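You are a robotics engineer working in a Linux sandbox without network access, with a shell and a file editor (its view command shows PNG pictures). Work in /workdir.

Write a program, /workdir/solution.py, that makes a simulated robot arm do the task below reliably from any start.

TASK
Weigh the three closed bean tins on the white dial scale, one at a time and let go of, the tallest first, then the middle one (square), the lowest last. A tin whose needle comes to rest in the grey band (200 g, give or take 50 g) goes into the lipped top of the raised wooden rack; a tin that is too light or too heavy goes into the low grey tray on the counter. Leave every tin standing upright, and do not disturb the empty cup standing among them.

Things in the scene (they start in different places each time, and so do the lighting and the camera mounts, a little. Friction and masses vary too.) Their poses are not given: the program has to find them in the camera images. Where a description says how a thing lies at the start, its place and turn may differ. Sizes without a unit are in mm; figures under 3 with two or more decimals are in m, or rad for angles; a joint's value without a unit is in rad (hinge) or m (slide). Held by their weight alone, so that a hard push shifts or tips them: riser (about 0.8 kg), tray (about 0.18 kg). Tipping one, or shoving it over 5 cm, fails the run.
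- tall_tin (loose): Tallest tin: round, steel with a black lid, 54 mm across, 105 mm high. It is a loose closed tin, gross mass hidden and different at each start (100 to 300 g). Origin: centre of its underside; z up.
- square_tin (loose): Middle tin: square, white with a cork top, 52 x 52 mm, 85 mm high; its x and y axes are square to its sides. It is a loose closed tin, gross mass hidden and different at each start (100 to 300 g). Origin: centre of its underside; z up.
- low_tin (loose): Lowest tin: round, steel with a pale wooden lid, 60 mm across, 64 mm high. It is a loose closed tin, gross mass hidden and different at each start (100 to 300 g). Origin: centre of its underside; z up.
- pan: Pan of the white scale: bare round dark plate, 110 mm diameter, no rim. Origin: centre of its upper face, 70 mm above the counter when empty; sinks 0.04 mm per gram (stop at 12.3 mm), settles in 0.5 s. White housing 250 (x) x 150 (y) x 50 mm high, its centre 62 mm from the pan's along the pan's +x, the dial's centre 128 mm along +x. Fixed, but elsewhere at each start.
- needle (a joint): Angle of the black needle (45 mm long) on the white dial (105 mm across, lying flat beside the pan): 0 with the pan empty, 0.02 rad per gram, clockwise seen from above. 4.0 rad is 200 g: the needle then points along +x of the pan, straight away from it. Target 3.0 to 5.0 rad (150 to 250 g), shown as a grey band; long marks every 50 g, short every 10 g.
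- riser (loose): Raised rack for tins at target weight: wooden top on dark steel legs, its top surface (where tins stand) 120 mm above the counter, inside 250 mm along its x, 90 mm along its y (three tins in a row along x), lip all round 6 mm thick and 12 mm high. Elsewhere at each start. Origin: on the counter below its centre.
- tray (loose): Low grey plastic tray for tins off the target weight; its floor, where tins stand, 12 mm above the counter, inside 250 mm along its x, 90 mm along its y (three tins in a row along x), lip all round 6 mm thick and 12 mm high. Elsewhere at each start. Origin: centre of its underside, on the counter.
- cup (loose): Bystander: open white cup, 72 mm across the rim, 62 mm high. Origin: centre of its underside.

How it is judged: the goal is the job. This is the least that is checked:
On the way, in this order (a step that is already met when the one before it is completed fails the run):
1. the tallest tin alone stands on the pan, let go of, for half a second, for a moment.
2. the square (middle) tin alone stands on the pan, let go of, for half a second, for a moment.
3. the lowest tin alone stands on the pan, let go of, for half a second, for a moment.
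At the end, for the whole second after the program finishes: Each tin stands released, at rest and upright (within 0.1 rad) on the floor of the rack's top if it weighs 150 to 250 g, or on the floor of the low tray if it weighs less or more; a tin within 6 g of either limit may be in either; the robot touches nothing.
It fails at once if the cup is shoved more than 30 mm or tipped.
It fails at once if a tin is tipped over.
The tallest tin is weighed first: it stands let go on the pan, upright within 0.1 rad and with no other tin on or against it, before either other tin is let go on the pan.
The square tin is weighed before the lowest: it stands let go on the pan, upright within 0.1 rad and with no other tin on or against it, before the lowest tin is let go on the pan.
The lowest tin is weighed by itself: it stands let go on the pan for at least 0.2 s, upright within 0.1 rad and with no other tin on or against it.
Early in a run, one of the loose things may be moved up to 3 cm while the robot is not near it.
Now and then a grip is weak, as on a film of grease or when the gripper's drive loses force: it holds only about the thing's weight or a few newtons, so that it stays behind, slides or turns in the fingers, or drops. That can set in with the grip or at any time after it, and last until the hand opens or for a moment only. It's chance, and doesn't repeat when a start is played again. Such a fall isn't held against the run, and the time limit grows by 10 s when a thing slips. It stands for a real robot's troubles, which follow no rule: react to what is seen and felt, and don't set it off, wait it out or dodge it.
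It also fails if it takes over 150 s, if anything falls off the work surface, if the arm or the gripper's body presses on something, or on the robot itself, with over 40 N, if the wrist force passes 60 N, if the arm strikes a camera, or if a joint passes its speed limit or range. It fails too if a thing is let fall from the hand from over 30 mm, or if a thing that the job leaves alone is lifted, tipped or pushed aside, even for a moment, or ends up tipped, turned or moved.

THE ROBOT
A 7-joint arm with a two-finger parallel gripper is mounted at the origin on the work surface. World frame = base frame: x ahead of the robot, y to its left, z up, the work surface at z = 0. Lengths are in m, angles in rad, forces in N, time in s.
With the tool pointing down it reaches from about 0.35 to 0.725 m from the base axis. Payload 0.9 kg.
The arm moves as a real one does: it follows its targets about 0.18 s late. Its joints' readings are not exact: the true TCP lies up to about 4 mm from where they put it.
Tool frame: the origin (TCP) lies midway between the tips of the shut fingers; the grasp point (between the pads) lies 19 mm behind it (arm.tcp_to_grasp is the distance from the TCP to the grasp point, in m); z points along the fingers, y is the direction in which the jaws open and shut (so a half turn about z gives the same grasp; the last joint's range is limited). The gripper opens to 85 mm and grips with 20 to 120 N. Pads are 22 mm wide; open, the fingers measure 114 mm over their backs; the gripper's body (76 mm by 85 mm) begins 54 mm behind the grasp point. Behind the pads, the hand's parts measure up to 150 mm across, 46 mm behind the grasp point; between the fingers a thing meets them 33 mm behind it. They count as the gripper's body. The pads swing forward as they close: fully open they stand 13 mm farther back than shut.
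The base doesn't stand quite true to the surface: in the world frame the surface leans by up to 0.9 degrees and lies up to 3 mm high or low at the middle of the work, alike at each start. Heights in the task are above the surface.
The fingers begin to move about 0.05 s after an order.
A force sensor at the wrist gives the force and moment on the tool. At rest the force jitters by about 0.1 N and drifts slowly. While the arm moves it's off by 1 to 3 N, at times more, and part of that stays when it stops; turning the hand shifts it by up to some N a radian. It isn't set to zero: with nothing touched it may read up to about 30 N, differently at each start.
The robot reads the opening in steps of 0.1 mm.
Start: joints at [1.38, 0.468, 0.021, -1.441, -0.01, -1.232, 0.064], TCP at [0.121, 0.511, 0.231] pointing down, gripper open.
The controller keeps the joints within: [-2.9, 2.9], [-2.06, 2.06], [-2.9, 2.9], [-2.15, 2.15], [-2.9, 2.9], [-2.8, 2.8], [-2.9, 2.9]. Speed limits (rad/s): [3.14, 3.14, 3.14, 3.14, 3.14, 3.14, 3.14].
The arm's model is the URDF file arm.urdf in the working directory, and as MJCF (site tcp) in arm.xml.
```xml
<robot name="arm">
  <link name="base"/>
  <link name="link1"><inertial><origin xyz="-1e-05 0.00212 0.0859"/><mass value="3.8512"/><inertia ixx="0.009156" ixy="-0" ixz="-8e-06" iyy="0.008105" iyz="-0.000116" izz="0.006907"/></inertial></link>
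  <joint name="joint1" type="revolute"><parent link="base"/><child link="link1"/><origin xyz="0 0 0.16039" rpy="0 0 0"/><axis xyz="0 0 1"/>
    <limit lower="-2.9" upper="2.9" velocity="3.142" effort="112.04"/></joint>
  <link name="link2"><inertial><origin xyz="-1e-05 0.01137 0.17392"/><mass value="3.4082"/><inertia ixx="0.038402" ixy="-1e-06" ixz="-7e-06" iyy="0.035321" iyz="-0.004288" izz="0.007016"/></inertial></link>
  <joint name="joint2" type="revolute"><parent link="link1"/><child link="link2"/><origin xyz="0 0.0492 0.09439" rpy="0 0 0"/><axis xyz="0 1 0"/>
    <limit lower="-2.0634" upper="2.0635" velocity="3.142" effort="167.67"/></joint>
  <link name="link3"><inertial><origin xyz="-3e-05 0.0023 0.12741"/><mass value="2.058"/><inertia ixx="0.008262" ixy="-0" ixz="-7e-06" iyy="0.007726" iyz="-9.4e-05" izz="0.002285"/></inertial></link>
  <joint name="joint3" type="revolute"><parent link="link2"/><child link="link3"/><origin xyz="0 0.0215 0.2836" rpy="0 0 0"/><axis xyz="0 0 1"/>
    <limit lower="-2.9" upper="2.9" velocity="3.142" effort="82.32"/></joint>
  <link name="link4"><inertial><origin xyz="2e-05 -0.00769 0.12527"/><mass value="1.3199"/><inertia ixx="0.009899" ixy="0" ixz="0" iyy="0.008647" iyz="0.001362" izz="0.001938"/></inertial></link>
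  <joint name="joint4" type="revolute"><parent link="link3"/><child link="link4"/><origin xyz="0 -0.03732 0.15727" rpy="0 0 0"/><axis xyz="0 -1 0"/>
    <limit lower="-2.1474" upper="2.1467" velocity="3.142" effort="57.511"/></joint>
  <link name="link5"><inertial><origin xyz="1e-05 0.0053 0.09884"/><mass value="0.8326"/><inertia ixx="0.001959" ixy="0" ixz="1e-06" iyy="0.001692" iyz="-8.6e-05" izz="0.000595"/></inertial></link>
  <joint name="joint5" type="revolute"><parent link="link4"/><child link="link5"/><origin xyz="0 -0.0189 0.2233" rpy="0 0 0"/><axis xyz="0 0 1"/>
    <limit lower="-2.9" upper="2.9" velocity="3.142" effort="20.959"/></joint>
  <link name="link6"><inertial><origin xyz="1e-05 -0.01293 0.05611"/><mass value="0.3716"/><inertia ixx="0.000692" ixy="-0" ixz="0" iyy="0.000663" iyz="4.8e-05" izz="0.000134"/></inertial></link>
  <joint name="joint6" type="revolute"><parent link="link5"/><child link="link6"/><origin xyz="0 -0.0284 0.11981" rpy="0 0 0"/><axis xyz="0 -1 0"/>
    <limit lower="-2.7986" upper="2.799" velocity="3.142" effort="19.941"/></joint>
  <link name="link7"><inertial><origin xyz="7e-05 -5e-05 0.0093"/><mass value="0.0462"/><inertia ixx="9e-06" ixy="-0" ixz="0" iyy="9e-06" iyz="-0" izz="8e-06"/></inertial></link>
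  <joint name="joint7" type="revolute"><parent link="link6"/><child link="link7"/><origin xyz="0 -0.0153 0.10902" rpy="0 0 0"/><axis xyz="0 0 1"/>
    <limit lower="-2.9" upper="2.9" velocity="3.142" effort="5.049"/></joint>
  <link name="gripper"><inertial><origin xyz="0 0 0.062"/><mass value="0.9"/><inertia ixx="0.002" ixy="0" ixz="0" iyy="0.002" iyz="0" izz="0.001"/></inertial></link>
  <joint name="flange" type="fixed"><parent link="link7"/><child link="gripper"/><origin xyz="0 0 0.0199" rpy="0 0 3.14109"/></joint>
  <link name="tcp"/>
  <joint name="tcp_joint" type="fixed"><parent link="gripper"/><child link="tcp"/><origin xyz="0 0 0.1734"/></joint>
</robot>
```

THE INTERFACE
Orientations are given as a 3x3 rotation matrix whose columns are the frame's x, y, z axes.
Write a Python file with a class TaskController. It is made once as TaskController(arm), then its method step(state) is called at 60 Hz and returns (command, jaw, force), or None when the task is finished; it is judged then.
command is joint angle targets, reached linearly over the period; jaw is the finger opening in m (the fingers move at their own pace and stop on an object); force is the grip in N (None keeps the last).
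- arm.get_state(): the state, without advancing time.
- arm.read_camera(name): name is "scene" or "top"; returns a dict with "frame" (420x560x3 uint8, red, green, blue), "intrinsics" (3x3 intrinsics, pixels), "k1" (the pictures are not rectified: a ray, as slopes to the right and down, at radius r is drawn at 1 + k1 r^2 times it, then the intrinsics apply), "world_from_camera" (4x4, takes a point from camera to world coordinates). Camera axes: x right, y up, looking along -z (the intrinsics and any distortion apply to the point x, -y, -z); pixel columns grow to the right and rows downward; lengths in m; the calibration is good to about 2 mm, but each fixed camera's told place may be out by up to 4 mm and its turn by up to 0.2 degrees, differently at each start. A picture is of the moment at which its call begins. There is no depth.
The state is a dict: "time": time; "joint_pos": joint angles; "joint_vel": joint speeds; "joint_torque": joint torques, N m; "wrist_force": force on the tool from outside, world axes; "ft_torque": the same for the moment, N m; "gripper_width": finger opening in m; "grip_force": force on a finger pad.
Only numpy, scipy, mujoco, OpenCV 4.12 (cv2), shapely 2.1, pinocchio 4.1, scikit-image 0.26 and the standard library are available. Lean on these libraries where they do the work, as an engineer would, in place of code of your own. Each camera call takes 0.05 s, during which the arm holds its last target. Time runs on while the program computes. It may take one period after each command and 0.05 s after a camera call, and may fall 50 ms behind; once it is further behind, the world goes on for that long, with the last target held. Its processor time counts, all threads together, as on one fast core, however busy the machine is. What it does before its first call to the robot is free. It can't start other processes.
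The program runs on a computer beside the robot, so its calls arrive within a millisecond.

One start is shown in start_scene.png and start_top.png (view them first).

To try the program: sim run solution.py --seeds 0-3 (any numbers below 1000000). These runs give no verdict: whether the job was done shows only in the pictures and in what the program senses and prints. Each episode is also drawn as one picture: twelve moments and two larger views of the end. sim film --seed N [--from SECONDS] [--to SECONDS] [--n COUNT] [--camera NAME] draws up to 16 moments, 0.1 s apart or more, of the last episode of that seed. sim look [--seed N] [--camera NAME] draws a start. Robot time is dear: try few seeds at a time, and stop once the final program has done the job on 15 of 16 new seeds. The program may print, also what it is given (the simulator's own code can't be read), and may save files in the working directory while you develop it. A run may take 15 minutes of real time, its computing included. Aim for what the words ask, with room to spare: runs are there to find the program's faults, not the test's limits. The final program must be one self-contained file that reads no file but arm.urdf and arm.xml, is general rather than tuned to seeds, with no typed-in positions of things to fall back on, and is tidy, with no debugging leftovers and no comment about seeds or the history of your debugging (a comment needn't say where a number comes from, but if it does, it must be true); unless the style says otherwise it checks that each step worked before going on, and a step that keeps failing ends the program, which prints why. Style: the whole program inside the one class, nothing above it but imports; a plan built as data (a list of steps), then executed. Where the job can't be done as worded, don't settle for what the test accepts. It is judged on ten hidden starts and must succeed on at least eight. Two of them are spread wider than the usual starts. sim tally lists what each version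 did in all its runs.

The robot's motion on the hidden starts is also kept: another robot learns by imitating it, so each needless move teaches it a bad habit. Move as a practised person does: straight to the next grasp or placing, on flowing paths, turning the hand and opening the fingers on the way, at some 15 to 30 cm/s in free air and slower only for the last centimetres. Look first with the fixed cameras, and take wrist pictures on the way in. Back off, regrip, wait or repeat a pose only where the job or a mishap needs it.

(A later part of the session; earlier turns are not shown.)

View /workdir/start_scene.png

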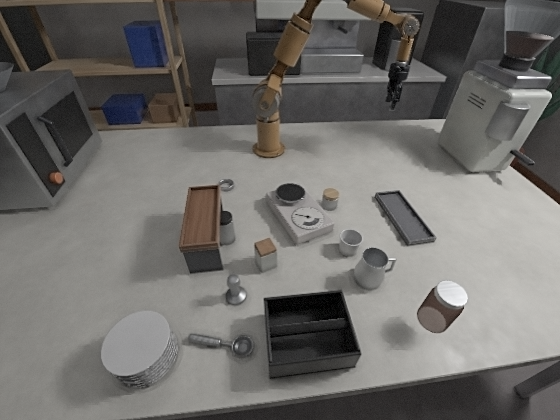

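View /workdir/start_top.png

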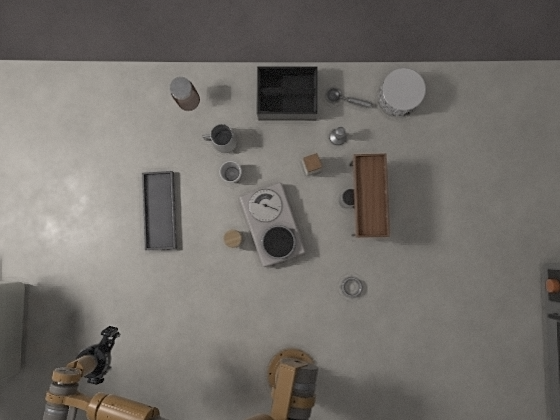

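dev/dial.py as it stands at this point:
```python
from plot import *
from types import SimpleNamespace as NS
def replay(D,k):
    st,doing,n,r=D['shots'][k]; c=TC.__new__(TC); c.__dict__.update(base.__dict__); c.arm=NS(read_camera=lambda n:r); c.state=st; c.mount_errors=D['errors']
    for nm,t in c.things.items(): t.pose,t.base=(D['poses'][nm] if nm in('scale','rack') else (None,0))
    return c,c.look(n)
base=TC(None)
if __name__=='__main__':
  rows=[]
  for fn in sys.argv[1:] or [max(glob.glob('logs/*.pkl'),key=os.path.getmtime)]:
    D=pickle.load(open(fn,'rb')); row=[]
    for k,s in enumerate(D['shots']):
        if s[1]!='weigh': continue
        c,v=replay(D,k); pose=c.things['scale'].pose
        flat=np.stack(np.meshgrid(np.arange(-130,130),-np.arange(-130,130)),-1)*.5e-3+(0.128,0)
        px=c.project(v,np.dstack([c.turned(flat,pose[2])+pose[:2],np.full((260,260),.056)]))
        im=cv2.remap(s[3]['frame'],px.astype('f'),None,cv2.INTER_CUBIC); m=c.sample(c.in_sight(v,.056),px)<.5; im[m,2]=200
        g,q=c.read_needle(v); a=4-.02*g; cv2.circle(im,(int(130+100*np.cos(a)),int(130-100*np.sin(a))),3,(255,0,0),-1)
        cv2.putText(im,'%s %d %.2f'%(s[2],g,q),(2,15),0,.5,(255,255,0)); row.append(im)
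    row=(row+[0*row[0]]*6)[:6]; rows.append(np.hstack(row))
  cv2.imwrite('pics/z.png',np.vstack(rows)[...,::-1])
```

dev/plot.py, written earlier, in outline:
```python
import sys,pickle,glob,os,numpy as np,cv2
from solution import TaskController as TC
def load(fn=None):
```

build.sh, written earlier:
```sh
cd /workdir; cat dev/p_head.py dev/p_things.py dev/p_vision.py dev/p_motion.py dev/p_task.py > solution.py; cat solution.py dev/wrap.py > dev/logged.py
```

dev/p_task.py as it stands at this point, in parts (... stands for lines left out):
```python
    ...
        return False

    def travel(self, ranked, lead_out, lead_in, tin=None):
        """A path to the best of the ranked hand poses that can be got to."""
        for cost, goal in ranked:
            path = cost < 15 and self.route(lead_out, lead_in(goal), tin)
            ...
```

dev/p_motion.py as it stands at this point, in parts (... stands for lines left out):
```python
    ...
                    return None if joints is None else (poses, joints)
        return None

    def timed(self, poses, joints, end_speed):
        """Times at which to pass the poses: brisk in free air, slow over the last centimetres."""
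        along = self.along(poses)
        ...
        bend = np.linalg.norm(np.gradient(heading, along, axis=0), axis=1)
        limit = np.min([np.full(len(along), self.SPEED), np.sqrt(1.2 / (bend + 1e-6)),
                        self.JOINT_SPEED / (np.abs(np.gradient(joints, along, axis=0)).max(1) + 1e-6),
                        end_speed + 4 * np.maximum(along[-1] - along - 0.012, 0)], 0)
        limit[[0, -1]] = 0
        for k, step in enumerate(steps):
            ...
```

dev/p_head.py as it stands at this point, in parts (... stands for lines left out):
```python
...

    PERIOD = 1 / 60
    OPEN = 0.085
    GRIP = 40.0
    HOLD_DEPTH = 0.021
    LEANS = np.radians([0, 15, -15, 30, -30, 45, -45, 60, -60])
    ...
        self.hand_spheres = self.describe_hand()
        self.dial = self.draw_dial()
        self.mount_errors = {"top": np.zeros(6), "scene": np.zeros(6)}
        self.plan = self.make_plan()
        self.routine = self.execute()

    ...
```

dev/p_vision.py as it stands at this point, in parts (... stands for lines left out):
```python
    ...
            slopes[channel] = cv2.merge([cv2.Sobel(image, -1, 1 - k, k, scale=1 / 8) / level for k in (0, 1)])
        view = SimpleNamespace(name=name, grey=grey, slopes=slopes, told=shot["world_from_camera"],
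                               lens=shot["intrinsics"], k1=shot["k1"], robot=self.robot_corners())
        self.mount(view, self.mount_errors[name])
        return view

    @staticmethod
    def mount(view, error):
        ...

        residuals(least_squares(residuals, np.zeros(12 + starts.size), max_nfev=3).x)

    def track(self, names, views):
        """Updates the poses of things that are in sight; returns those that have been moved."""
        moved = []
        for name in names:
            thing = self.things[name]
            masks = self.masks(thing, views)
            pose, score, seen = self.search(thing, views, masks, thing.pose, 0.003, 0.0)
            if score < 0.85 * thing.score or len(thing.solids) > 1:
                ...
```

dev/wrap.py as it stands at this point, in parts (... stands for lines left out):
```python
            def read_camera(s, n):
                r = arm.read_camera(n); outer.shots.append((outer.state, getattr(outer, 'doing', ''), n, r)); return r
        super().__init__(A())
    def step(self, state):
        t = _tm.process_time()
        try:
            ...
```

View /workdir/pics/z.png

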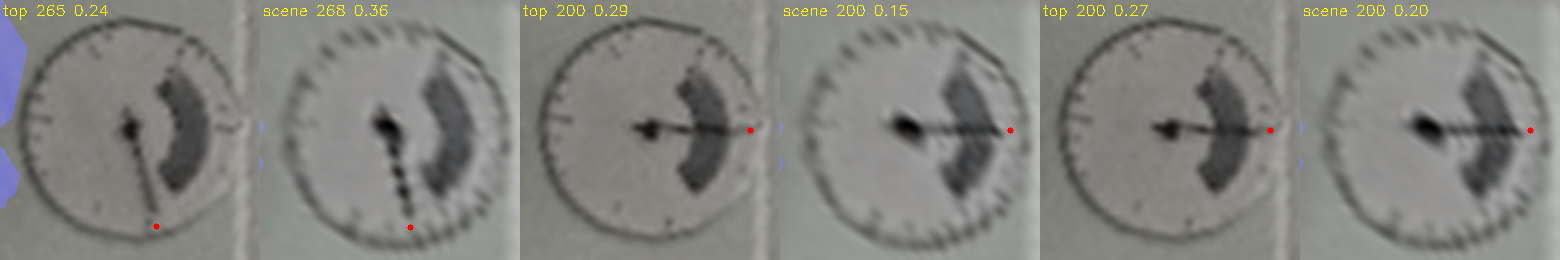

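```bash
cd /workdir; cat > dev/p_task.py <<'E'
    # ------------------------------------------------------------------ moving

    def command(self):
        return self.joints, self.jaw, self.force

    def pause(self, seconds, until=None):
        """Holds still; returns whether the awaited condition came true in time."""
        end = self.state["time"] + seconds
        while self.state["time"] < end:
            yield self.command()
            if until and until():
                return True
        return False

    def stop_here(self):
        """Takes the arm's measured place as its target, so that it presses no further."""
        self.joints = np.array(self.state["joint_pos"])
        tip, axes = self.forward(self.joints)
        yaw = np.arctan2(axes[0, 1], -axes[1, 1])
        bearing = np.arctan2(tip[1], tip[0])
        lean = 0.0 if self.hand is None else self.hand[4]
        self.hand = np.array([0, 0, 0, bearing + self.wrapped(yaw - bearing, 2 * np.pi), lean])
        self.hand[:3] = tip - axes[:, 2] * self.arm.tcp_to_grasp - self.frames(self.hand)[0]
        self.hand[2] -= self.counter_height(self.hand)

    def follow(self, path, end_speed=0.1, creep=0.0, watch=None, target=None):
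        """Runs along a path; returns None at its end, or what cut it short.

        watch(distance left) may ask for a halt. The target is looked at once more on the way in.
        """
        poses, joints = path
        times, along = self.timed(poses, joints, end_speed, creep), self.along(poses)
        glance = np.interp(along[-1] - 0.09, along, times) if target else np.inf
        clock, rate, news = 0.0, 1.0, None
        while clock < times[-1] and rate > 0:
            clock += rate * self.PERIOD
            looking = clock >= glance
            lead = 0.025 * looking  # the arm holds its target while the picture is taken
            self.hand, self.joints = (self.between(clock + lead, times, rows) for rows in path)
            yield self.command()
            news = news or (watch and watch(along[-1] - np.interp(clock, times, along)))
            if news == "touch":
                self.stop_here()
                break
            if looking:
                clock, glance = clock + 0.05, np.inf
                if self.track([target.name], [self.look(self.best_camera(target))]):
                    news = news or "moved"
            rate -= 0.08 * bool(news)
        return news

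    def move_straight(self, goal, speed=0.1, **options):
        poses = np.linspace(self.hand, goal, 25)
        joints = self.joint_path(poses)
        if joints is None:
            raise self.Mishap("the hand cannot get there")
        return (yield from self.follow((poses, joints), speed, **options))

    def find_path(self, ranked, lead_out, lead_in, tin=None):
        """A path to the best of the ranked hand poses that can be got to."""
        for cost, goal in ranked:
            path = cost < 15 and self.route(lead_out, lead_in(goal), tin)
            if path:
                return path
        raise self.Mishap("there is no clear way for the hand")

    def push(self):
        """The force on the hand, less its reading when the hand was last free and empty."""
        return self.state["wrist_force"] - self.free_force

    def refresh(self, without):
        views = [self.look("top"), self.look("scene")]
        self.track([name for name in self.things if name not in ("scale", without.name)], views)
        return views

    # ------------------------------------------------------------------ handling a tin

    def spots(self, tin, place):
        """Where the tin may stand (x, y, base, cost). Shelves fill from the far end, so nothing is reached over."""
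        if place.name == "scale":
            return [(*place.pose[:2], place.floor - 0.004, 0)]
        outward = self.turned(np.array([1.0, 0]), place.pose[2])
        outward *= np.sign(outward @ place.pose[:2])
        others = [self.things[name].pose[:2] for name in self.TINS if name != tin.name]
        spots = [place.pose[:2] + outward * offset for offset in (-0.081, -0.005, 0.071)]
        free = [spot for spot in spots if np.linalg.norm(spot - others, axis=1).min() > 0.06]
        to_follow = len(self.TINS) - 1 - self.TINS.index(tin.name)
        return [(*spot, place.floor, 1.2 * abs(k - to_follow)) for k, spot in enumerate(free)]

    def placings(self, tin, place, leans):
        square_to_lip = tin.period and place.name != "scale"
        return self.choose(tin, self.spots(tin, place), leans, place.pose[2], 4 if square_to_lip else 24)

    def reach(self, tin, place):
        """Brings the open hand around the tin, leaning as the tin's place and the next one need."""
        self.jaw = self.OPEN
        if self.around is tin:
            leans = [(lean, 0.5 * abs(lean) + 0.3 * (lean != self.hand[4])) for lean in self.LEANS]
            lean = self.placings(tin, place, leans)[0][1][4]
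            if lean != self.hand[4]:
                yield from self.move_straight(np.r_[self.hand[:4], lean])
                yield from self.pause(0.1)
            return
        news = "moved"
        while news == "moved":
            leans = [(lean, 0.15 * bool(lean) + abs(lean)) for lean in self.LEANS]
            ranked = self.choose(tin, [(*tin.pose[:2], tin.base, 0)], leans, tin.pose[2], 4 if tin.period else 24)
            lead_out = [self.hand, self.backed_off(self.hand)] if self.around else [self.hand]
            path = self.find_path(ranked, lead_out, lambda goal: [self.backed_off(goal), goal])
            self.around = None
            news = yield from self.follow(path, 0.06, target=tin, watch=lambda left: (
                np.linalg.norm(self.push()) > 12 and "touch"))
        self.around = tin
        if news:
            raise self.Mishap("the hand met something on its way to the tin")
        yield from self.pause(0.06)

    def grip(self, tin):
        self.jaw = 0.0
        yield self.command()
        if tin.base == 0:
            self.refresh(tin)
        yield from self.pause(0.7, lambda: self.state["grip_force"] > 0.6 * self.GRIP)
        yield from self.pause(0.05)
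        if abs(self.state["gripper_width"] - tin.width) > 0.005 or self.state["grip_force"] < 0.5 * self.GRIP:
            raise self.Mishap("the fingers have no firm hold of the tin")

    def carry(self, tin, place):
        """Lifts the tin, takes it to the place and lowers it until it is borne."""
        hanging = self.hand[2] - tin.base - tin.height + self.HOLD_DEPTH  # how far the tin has sunk since the hand came
        out = self.drawn_out(tin, self.hand[None])[0]
        lead_out = [self.hand, out + 0.03 * self.UP]
        if np.any(out != self.hand):
            lead_out[1:1] = [self.hand + 0.002 * self.UP, out + min(0.02, 0.107 - tin.height) * self.UP]

        def watch(left):
            if self.state["gripper_width"] < tin.width - 0.008:
                return "lost"
            return (self.state["time"] > lifted and (self.push()[2] > 3.5 if left < 0.05 else np.linalg.norm(self.push()) > 15)) and "touch"

        news = "moved"
        while news == "moved":
            ranked = [(cost, goal + hanging * self.UP) for cost, goal in self.placings(tin, place, [(self.hand[4], 0)])]
            path = self.find_path(ranked, lead_out, lambda goal: [goal + 0.03 * self.UP, goal - 0.004 * self.UP], tin)
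            lifted = self.state["time"] + 0.6
            tin.pose = None
            news = yield from self.follow(path, 0.02, 0.008, watch, place if place.name != "scale" else None)
            lead_out = [self.hand]
        if not news and place.name == "scale":
            yield from self.pause(0.1)
        elif not news:
            news = yield from self.move_straight(self.hand - 0.012 * self.UP, 0.012, creep=1, watch=watch)
        if news == "lost":
            raise self.Mishap("the tin slipped out of the fingers")
        if np.linalg.norm(self.hand[:2] - path[0][-1, :2]) > 0.008 or not (news or place.name == "scale"):
            raise self.Mishap("the tin did not come down on its place")
        self.note = (self.hand[2] - path[0][-1, 2] - 0.004, hanging)
        tin.pose, tin.base = self.hand[[0, 1, 3]], place.floor

    def let_go(self, tin):
        self.jaw, self.force = self.OPEN, self.GRIP
        if not (yield from self.pause(1.0, lambda: self.state["gripper_width"] > tin.width + 0.012)):
            raise self.Mishap("the fingers do not open")

    # ------------------------------------------------------------------ the steps

    def survey(self):
        self.stop_here()
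        self.free_force = self.state["wrist_force"]
        views = [self.look("top"), self.look("scene")]
        self.align_cameras(views, self.find_things(views))
        self.clutter = self.find_clutter(views[0])
        yield self.command()

    def transfer(self, tin, place):
        yield from self.reach(tin, place)
        yield from self.grip(tin)
        yield from self.carry(tin, place)
        yield from self.let_go(tin)

    def put_on_pan(self, tin):
        yield from self.transfer(tin, self.things["scale"])

    def weigh(self, tin):
        yield from self.pause(0.55)
        self.free_force = self.state["wrist_force"]
        readings = [self.read_needle(view) for view in self.refresh(tin)]
        grams = max(readings, key=lambda r: r[1])[0]
        tin.shelf = self.things["rack" if 150 <= grams <= 250 else "tray"]
        tin.base = self.things["scale"].floor - 4e-5 * grams
        print(tin.name, [(g, round(float(q), 2)) for g, q in readings])
        yield self.command()

    def shelve(self, tin):
        yield from self.transfer(tin, tin.shelf)
        print("  contact mm", np.round(np.array(self.note) * 1e3, 1))

    def inspect(self):
        yield from self.move_straight(self.backed_off(self.hand, 0.07))
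        yield from self.pause(0.25)
        self.look("top"), self.look("scene")

    def recover(self, tin):
        self.jaw = self.OPEN
        yield from self.pause(0.3)
        self.look("top"), self.look("scene")
        yield from self.move_straight(self.backed_off(self.hand, 0.07))
        yield from self.pause(0.5)
        self.look("top"), self.look("scene")
        raise self.Mishap("no recovery yet")

    def make_plan(self):
        tins = [self.things[name] for name in self.TINS]
        return ([(self.survey,)] + [(action, tin) for tin in tins for action in (self.put_on_pan, self.weigh, self.shelve)]
                + [(self.inspect,)])

    def execute(self):
        for action, *tin in self.plan:
            try:
                yield from action(*tin)
            except self.Mishap as mishap:
                print(action.__name__, tin and tin[0].name, self.state["time"], mishap)
                try:
                    yield from self.recover(*tin)
                except self.Mishap:
                    return
E
python - <<'E'
s=open('/workdir/dev/p_motion.py').read()
s=s.replace("def timed(self, poses, joints, end_speed):","def timed(self, poses, joints, end_speed, creep):").replace("end_speed + 4 * np.maximum(along[-1] - along - 0.012, 0)","end_speed + 4 * np.maximum(along[-1] - along - creep, 0)")
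open('/workdir/dev/p_motion.py','w').write(s)
s=open('/workdir/dev/p_head.py').read()
s=s.replace("GRIP = 40.0","GRIP = 30.0").replace("        self.plan =","        self.jaw, self.force = self.OPEN, self.GRIP\n        self.hand = self.around = None\n        self.views = {}\n        self.plan =")
open('/workdir/dev/p_head.py','w').write(s)
s=open('/workdir/dev/p_vision.py').read()
s=s.replace("        self.mount(view, self.mount_errors[name])\n","        self.mount(view, self.mount_errors[name])\n        self.views[name] = view\n")
s=s.replace("    def track(self",'''    def best_camera(self, thing):
        """The camera that now has most of the thing's outline in sight."""
        robot, share = self.robot_corners(), {}
        for name, view in self.views.items():
            view.robot = robot
            share[name] = self.sample(self.masks(thing, [view])[0], self.drawn(thing, thing.pose, view)[0][None]).mean()
        return max(share, key=share.get)

    def track(self''')
open('/workdir/dev/p_vision.py','w').write(s)
s=open('/workdir/dev/wrap.py').read()
s=s.replace("    def step(self, state):",'''    def track(self, names, views):
        old = {n: self.things[n].pose for n in names}
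        moved = super().track(names, views)
        for n in moved: print('  MOVED', n, '%.1f' % self.state['time'], [v.name for v in views], np.round((self.things[n].pose - old[n]) * 1e3))
        return moved
    def step(self, state):''')
s+='''
def _tag(name):
    def f(self, *a, **k):
        self.doing = name
        return (yield from getattr(_Base, name)(self, *a, **k))
    f.__name__ = name
    setattr(TaskController, name, f)
for _n in ('survey', 'reach', 'grip', 'carry', 'let_go', 'weigh', 'inspect', 'recover'): _tag(_n)
'''
open('/workdir/dev/wrap.py','w').write(s)
E
sh dev/build.sh; sim run dev/logged.py --seeds 0,2,3,4 || sim run dev/logged.py --seeds 2-5
```

```text
seed 0: ran (35.7 s, 0.42 s of it while the program computed)
  peaks (forces smoothed over 0.04 s; joint_speed as a share of its limit): {'wrist_N': 17.5, 'joint_speed': 0.49}
  printed:
      MOVED rack 7.2 ['top', 'scene'] [ 5. 15. 47.]
      MOVED square 7.2 ['top', 'scene'] [ 9. 13.  1.]
    tall [(177, 0.34), (176, 0.08)]
      contact mm [ 0.6 -0.9]
    square [(266, 0.37), (269, 0.26)]
      contact mm [1.2 2.6]
    low [(151, 0.31), (150, 0.13)]
      contact mm [ 1. -2.]
    log /workdir/logs/226162711.pkl
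seed 2: ran (32.29 s, 0.71 s of it while the program computed)
  peaks (forces smoothed over 0.04 s; joint_speed as a share of its limit): {'wrist_N': 16.23, 'joint_speed': 0.39}
  printed:
      MOVED low 4.5 ['top', 'scene'] [ 9. 27.  0.]
    tall [(233, 0.07), (239, 0.18)]
      contact mm [-0.3  1.6]
    square [(174, 0.17), (173, 0.24)]
      contact mm [-0.  -1.1]
      MOVED square 22.6 ['top', 'scene'] [-0.  6. 16.]
    low [(194, 0.1), (209, 0.32)]
      contact mm [1.7 0.4]
    log /workdir/logs/226166522.pkl
seed 3: ran (36.22 s, 0.45 s of it while the program computed)
  peaks (forces smoothed over 0.04 s; joint_speed as a share of its limit): {'wrist_N': 26.28, 'joint_speed': 0.26}
  printed:
    tall [(188, 0.29), (187, 0.1)]
      contact mm [ 1.1 -0.5]
    square [(243, 0.32), (244, 0.25)]
      contact mm [2.6 1.7]
    low [(266, 0.29), (269, 0.16)]
      contact mm [1.8 2.6]
    log /workdir/logs/226164019.pkl
seed 4: ran (7.05 s, 0.3 s of it while the program computed)
  peaks (forces smoothed over 0.04 s; joint_speed as a share of its limit): {'wrist_N': 10.12, 'joint_speed': 0.18}
  printed:
    put_on_pan tall 4.1833 the tin slipped out of the fingers
    log /workdir/logs/226138818.pkl
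seed 0 drawn, picture: /workdir/pics/film_29_0.png
seed 2 drawn, picture: /workdir/pics/film_29_2.png
seed 3 drawn, picture: /workdir/pics/film_29_3.png
seed 4 drawn, picture: /workdir/pics/film_29_4.png
4 run
```

View /workdir/pics/film_29_0.png

```bash
cd /workdir; python dev/dial.py logs/226162711.pkl logs/226166522.pkl logs/226164019.pkl; cp pics/z.png pics/dial.png; python dev/plot.py 0 8 logs/226138818.pkl; cp pics/z.png pics/z1.png;  python dev/plot.py 0 14 logs/226162711.pkl; sim film --seed 0 --from 2.4 --to 5.4 --n 12; sim film --seed 4 --from 3 --to 6 --n 12
```

View /workdir/pics/dial.png

View /workdir/pics/z1.png

View /workdir/pics/z.png

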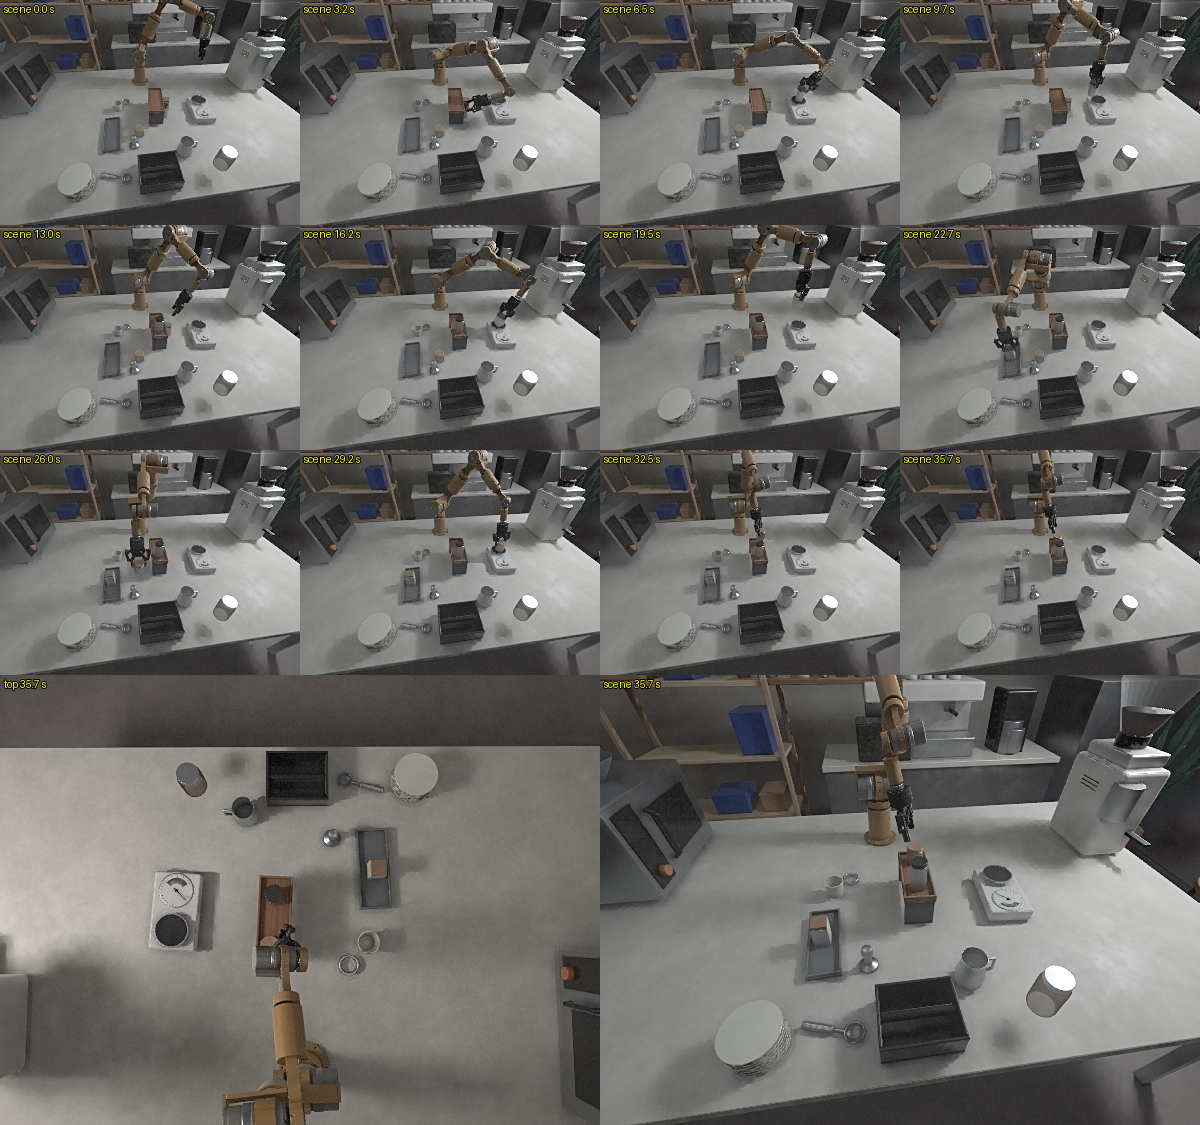

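```text
picture: /workdir/pics/part_1_0.png
picture: /workdir/pics/part_2_4.png
```

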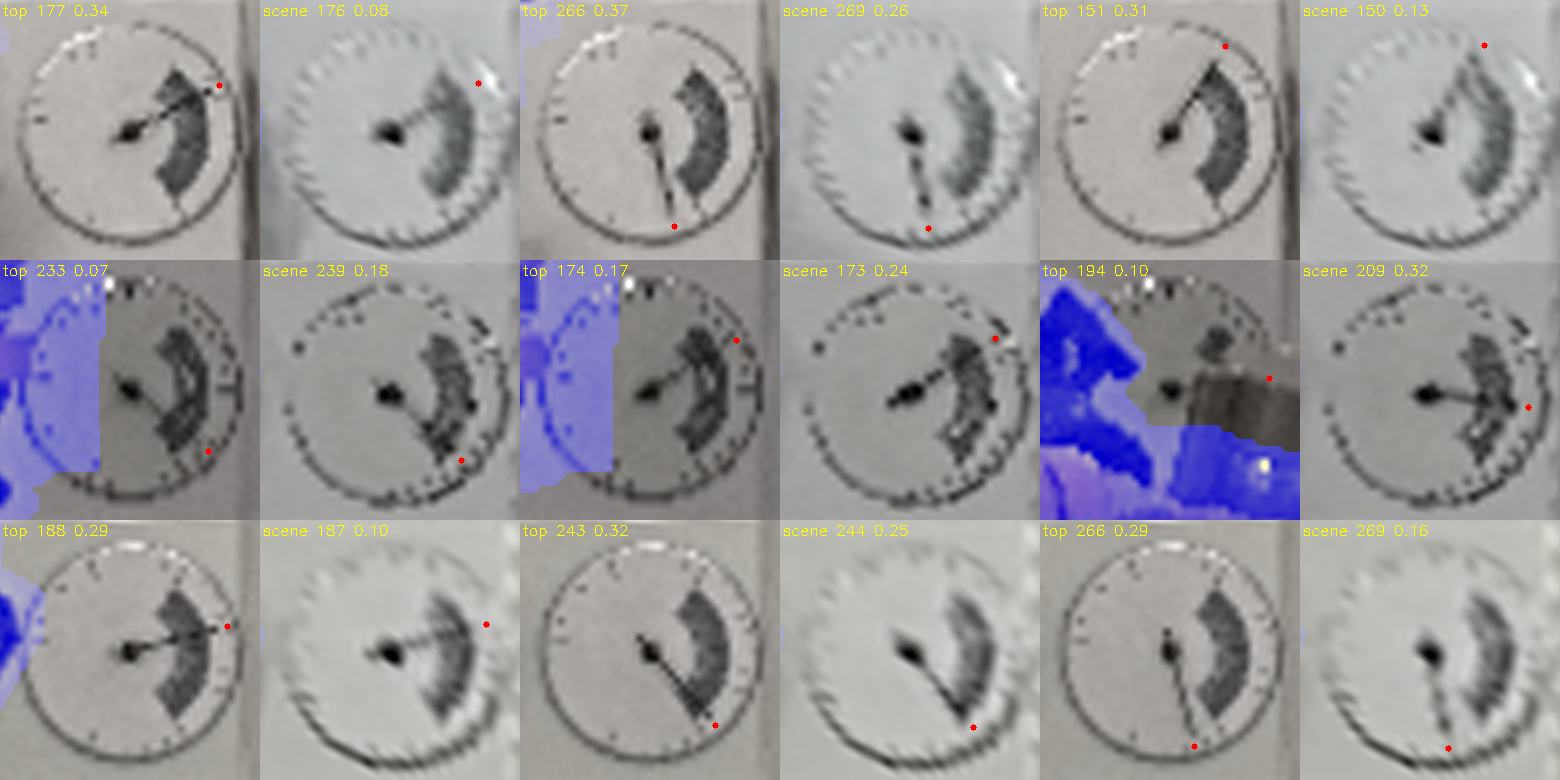

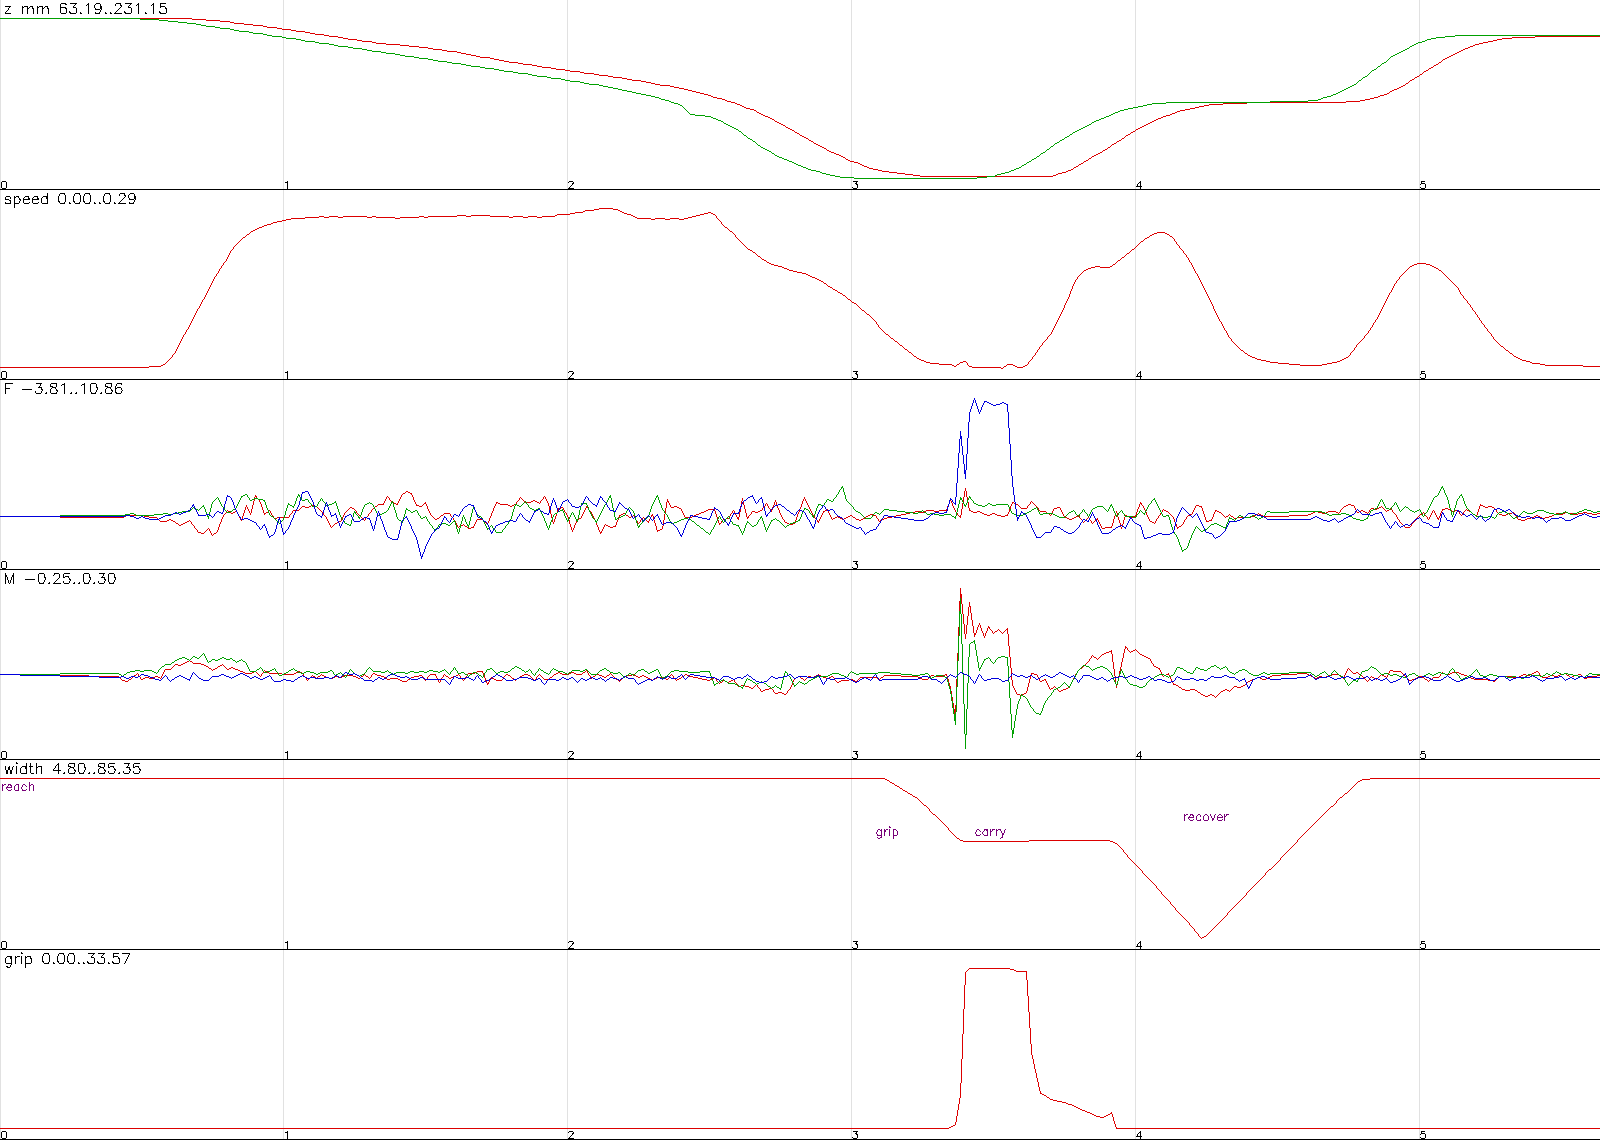

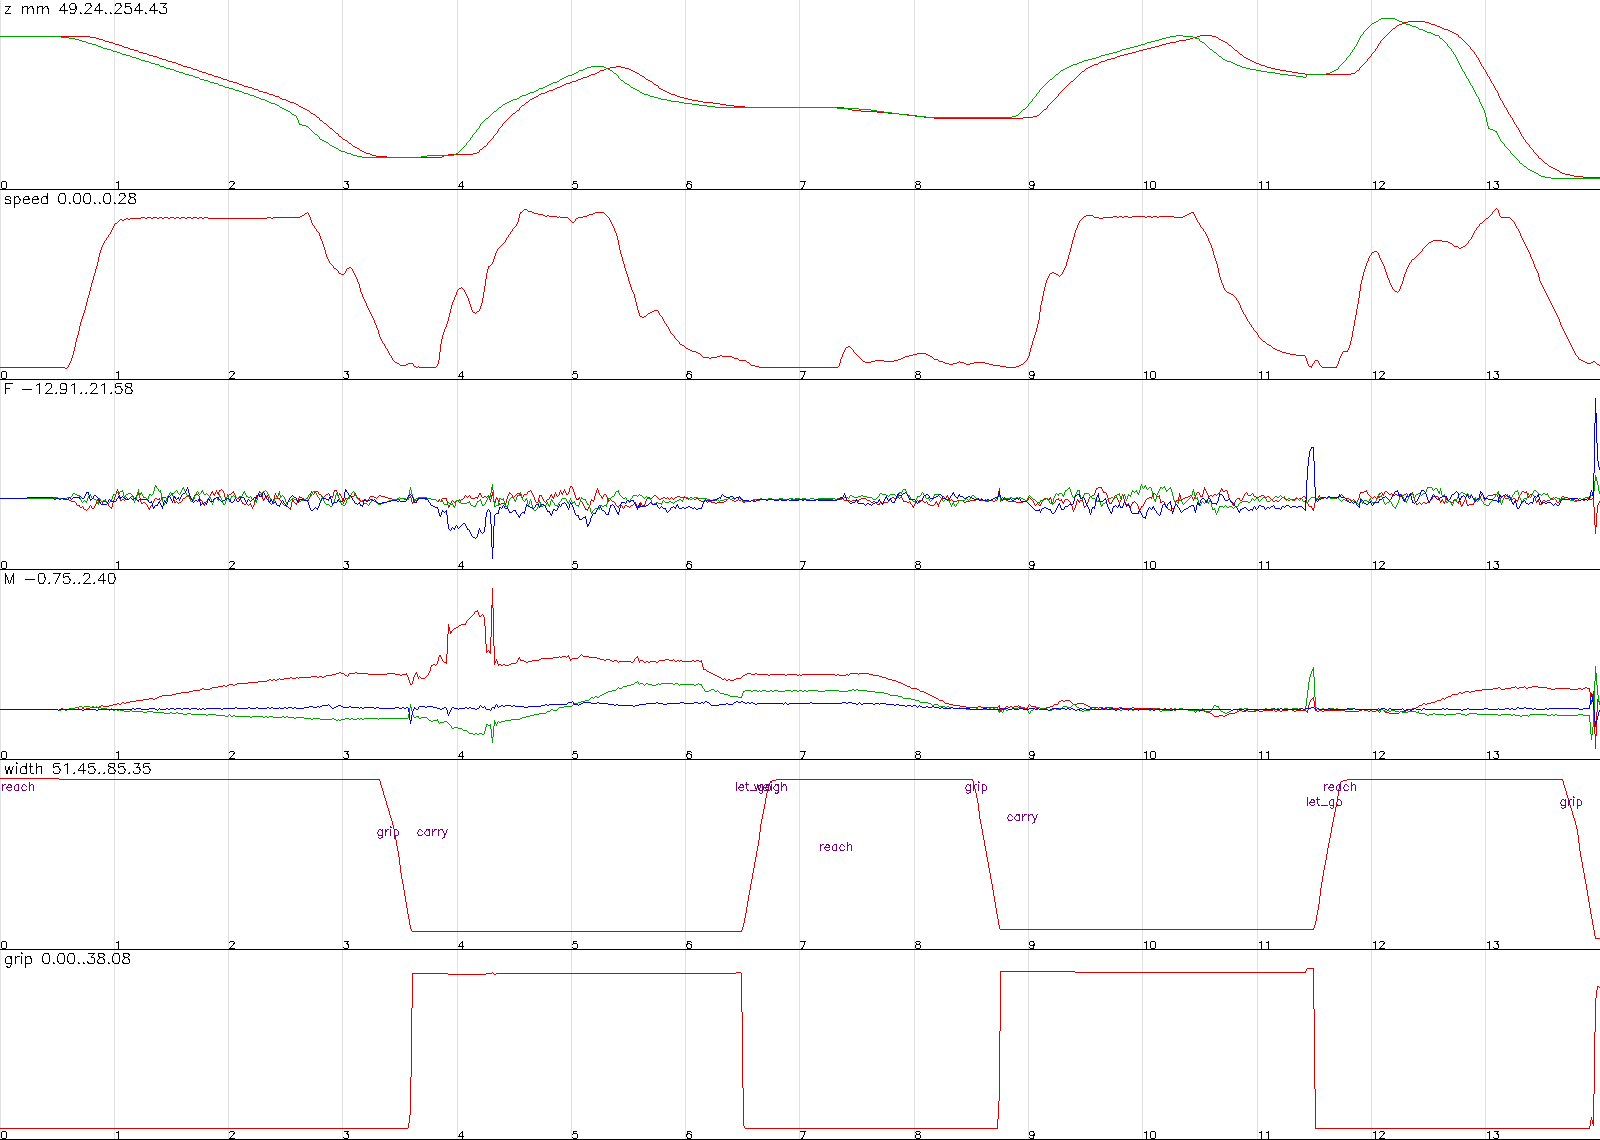

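View /workdir/pics/part_1_0.png

View /workdir/pics/part_2_4.png

```bash
cd /workdir; cat > dev/dump.py <<'E'
from plot import *
o=load(sys.argv[1]); s=(o.t>float(sys.argv[2]))&(o.t<float(sys.argv[3])); np.set_printoptions(precision=2,threshold=9999)
print('t w grip F(3) p(3) zcmd'); print(np.c_[o.t,o.w*1e3,o.g,o.F-o.F[0],o.p*1e3,o.pc[:,2]*1e3][s][::int(sys.argv[4]) if len(sys.argv)>4 else 1])
E
python dev/dump.py logs/226162711.pkl 3.4 4.4 2;python dev/dump.py logs/226138818.pkl 3.5 4.0
```

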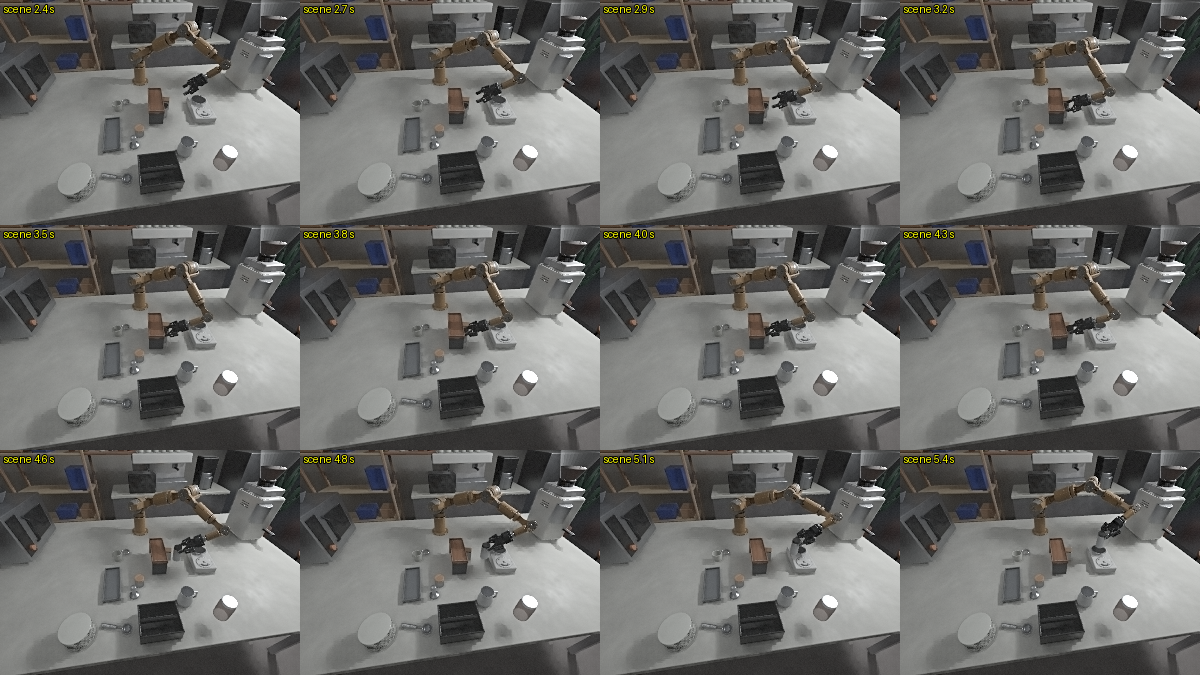

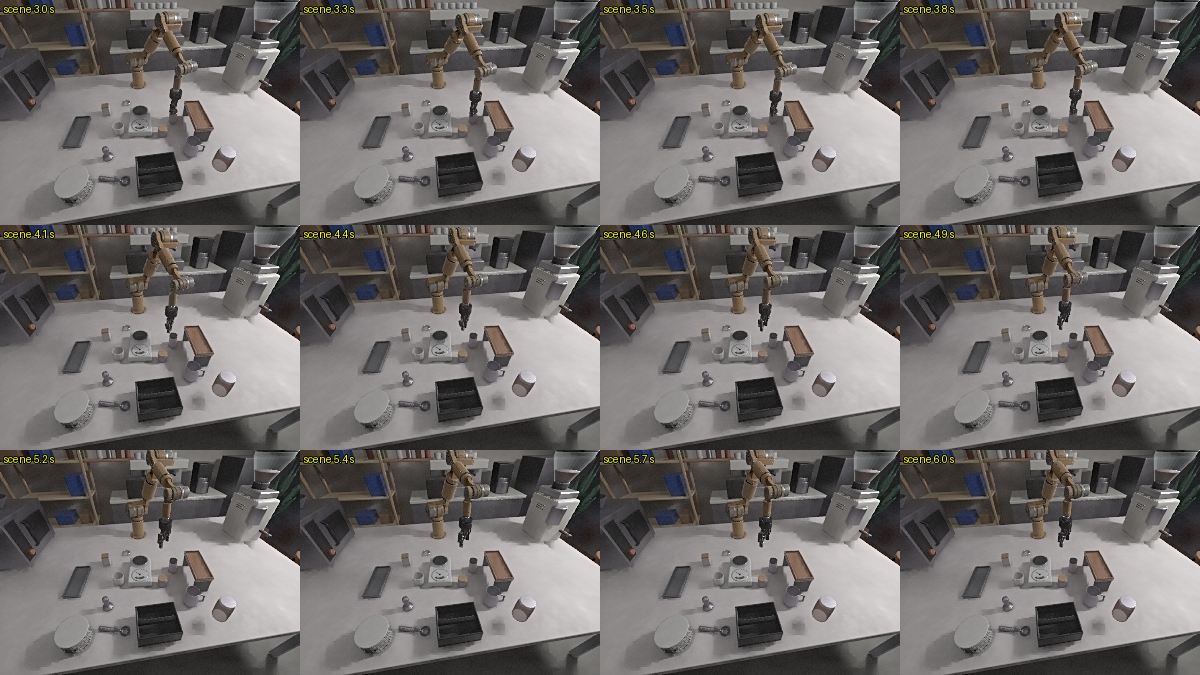

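```text
t w grip F(3) p(3) zcmd
[[  3.44  75.     0.    -0.3   -0.35  -0.41 507.87 121.85  75.31  75.53]
 [  3.48  70.5    0.    -0.25  -0.16  -0.64 507.88 121.53  75.28  75.53]
 [  3.51  65.85   0.    -0.16  -0.04  -0.8  507.88 121.31  75.26  75.53]
 [  3.54  61.05   0.    -0.22  -0.19  -0.82 507.88 121.17  75.27  75.53]
 [  3.58  56.1    0.01  -0.03  -0.36   0.67 507.98 121.02  75.36  75.53]
 [  3.61  52.8   36.88  -1.08   0.6    0.45 508.04 120.86  75.59  75.53]
 [  3.64  52.8   36.84  -0.58  -0.04  -0.85 508.05 120.75  75.6   75.53]
 [  3.67  52.8   36.88  -0.13   0.17  -0.17 508.03 120.7   75.6   76.06]
 [  3.71  52.8   36.88  -0.04   0.08  -0.04 508.01 120.67  75.6   77.05]
 [  3.74  52.8   36.88  -0.13  -0.13  -0.31 507.98 120.65  75.6   77.53]
 [  3.77  52.8   36.84  -0.2   -0.32  -1.69 507.98 120.66  75.61  77.58]
 [  3.81  52.8   36.83  -0.34  -0.31  -2.02 507.98 120.67  75.61  77.61]
 [  3.84  52.8   36.79  -0.37  -0.49  -3.52 508.05 120.77  75.68  77.64]
 [  3.88  52.8   36.79  -0.04  -0.62  -2.68 508.42 121.25  76.76  77.69]
 [  3.91  52.8   36.79  -0.09  -1.27  -2.7  509.08 122.49  78.44  77.73]
 [  3.94  52.8   36.52  -1.36  -1.39  -6.94 510.25 124.95  79.19  77.76]
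 [  3.98  52.8   36.49  -0.86  -2.01  -6.67 511.62 128.43  79.25  79.06]
 [  4.01  52.8   36.49  -0.46  -0.47  -6.61 512.98 132.56  79.17  81.58]
 [  4.04  52.8   36.49  -0.33  -1.13  -5.81 514.29 137.02  79.05  85.95]
 [  4.08  52.8   36.52   0.49  -1.21  -5.68 515.5  141.44  79.04  91.27]
 [  4.11  52.8   36.49   0.51  -0.63  -6.96 516.49 145.45  79.38  97.56]
 [  4.14  52.8   36.49  -0.13  -1.74  -8.59 517.17 148.72  80.32 104.51]
 [  4.17  52.8   36.51  -0.06  -0.82  -8.32 517.57 151.13  82.3  111.24]
 [  4.21  52.8   36.55   1.    -0.29  -7.26 517.76 152.67  85.29 117.25]
 [  4.24  52.8   36.51   0.25  -1.31  -7.11 517.71 153.68  89.05 122.47]
 [  4.28  52.8   36.85   0.67   0.45  -2.49 517.67 154.45  94.37 127.37]
 [  4.31  52.8   37.1    1.24   3.01 -12.91 517.93 155.67 100.23 131.97]
 [  4.34  52.8   36.74   0.16  -1.64  -3.25 518.49 157.47 106.42 136.15]
 [  4.38  52.8   36.73  -1.41  -0.13  -1.97 519.15 160.05 112.85 139.82]]
t w grip F(3) p(3) zcmd
[[  3.52  53.25  33.56   0.07   1.14  10.26 556.59 197.44  64.44  66.37]
 [  3.53  53.25  33.57   0.03   1.09  10.48 556.6  197.44  64.44  67.72]
 [  3.55  53.25  33.57   0.05   1.11  10.23 556.59 197.44  64.44  69.39]
 [  3.57  53.25  33.15   1.27   0.29   3.06 556.48 197.38  64.27  71.24]
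 [  3.58  53.25  32.8    1.13   0.04  -0.34 556.46 197.37  64.26  73.35]
 [  3.6   53.25  32.83   0.69   0.08   0.49 556.44 197.38  64.26  75.76]
 [  3.62  53.25  32.87   0.7    0.3    0.05 556.44 197.37  64.27  78.36]
 [  3.63  53.7   15.82   1.35   0.56  -0.9  556.31 197.32  64.25  81.23]
 [  3.65  53.7   11.04   0.95   0.84  -1.93 555.97 197.21  64.26  84.38]
 [  3.67  53.85   7.28   0.41   0.16  -1.94 555.43 197.01  64.36  87.73]
 [  3.68  53.85   6.87   0.46   0.23  -1.49 554.78 196.77  64.69  91.35]
 [  3.7   53.85   5.9    0.12   0.27  -1.49 554.07 196.51  65.26  94.97]
 [  3.72  53.85   5.75   0.72   0.2   -0.91 553.45 196.3   66.18  98.53]
 [  3.73  53.85   5.57   0.79  -0.06  -0.99 552.99 196.14  67.47 101.73]
 [  3.75  53.85   5.32   0.02  -0.12  -1.42 552.71 196.04  69.15 104.85]
 [  3.77  53.85   5.02  -0.24   0.39  -1.59 552.62 196.    71.2  107.73]
 [  3.78  53.85   4.63  -0.15   0.55  -1.51 552.66 196.    73.61 110.6 ]
 [  3.8   53.85   4.18   0.08  -0.05  -1.04 552.81 196.04  76.3  113.37]
 [  3.82  53.85   3.75  -0.59   0.64  -0.32 553.   196.08  79.2  116.11]
 [  3.83  53.85   3.34  -0.1    0.02  -0.49 553.18 196.08  82.21 118.76]
 [  3.85  53.85   2.88  -0.62   0.64   0.37 553.34 195.97  85.29 121.34]
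 [  3.87  53.85   2.41  -0.23   0.89  -0.65 553.42 195.75  88.38 123.79]
 [  3.88  53.85   2.27  -1.11   0.87  -1.6  553.4  195.4   91.46 126.07]
 [  3.9   53.7    2.7   -1.04   0.47  -1.57 553.26 194.89  94.49 128.23]
 [  3.92  53.55   3.15  -1.     1.14  -1.42 552.97 194.21  97.48 130.16]
 [  3.93  52.2    0.     0.42   0.01  -1.04 552.66 193.33 100.5  132.02]
 [  3.95  49.8    0.    -1.13   0.55  -0.88 552.53 192.36 103.67 133.64]
 [  3.97  47.25   0.     0.04  -0.03  -1.07 552.41 191.09 106.84 135.22]
 [  3.98  44.55   0.    -0.12   0.01  -0.09 552.22 189.43 109.93 136.51]]
```

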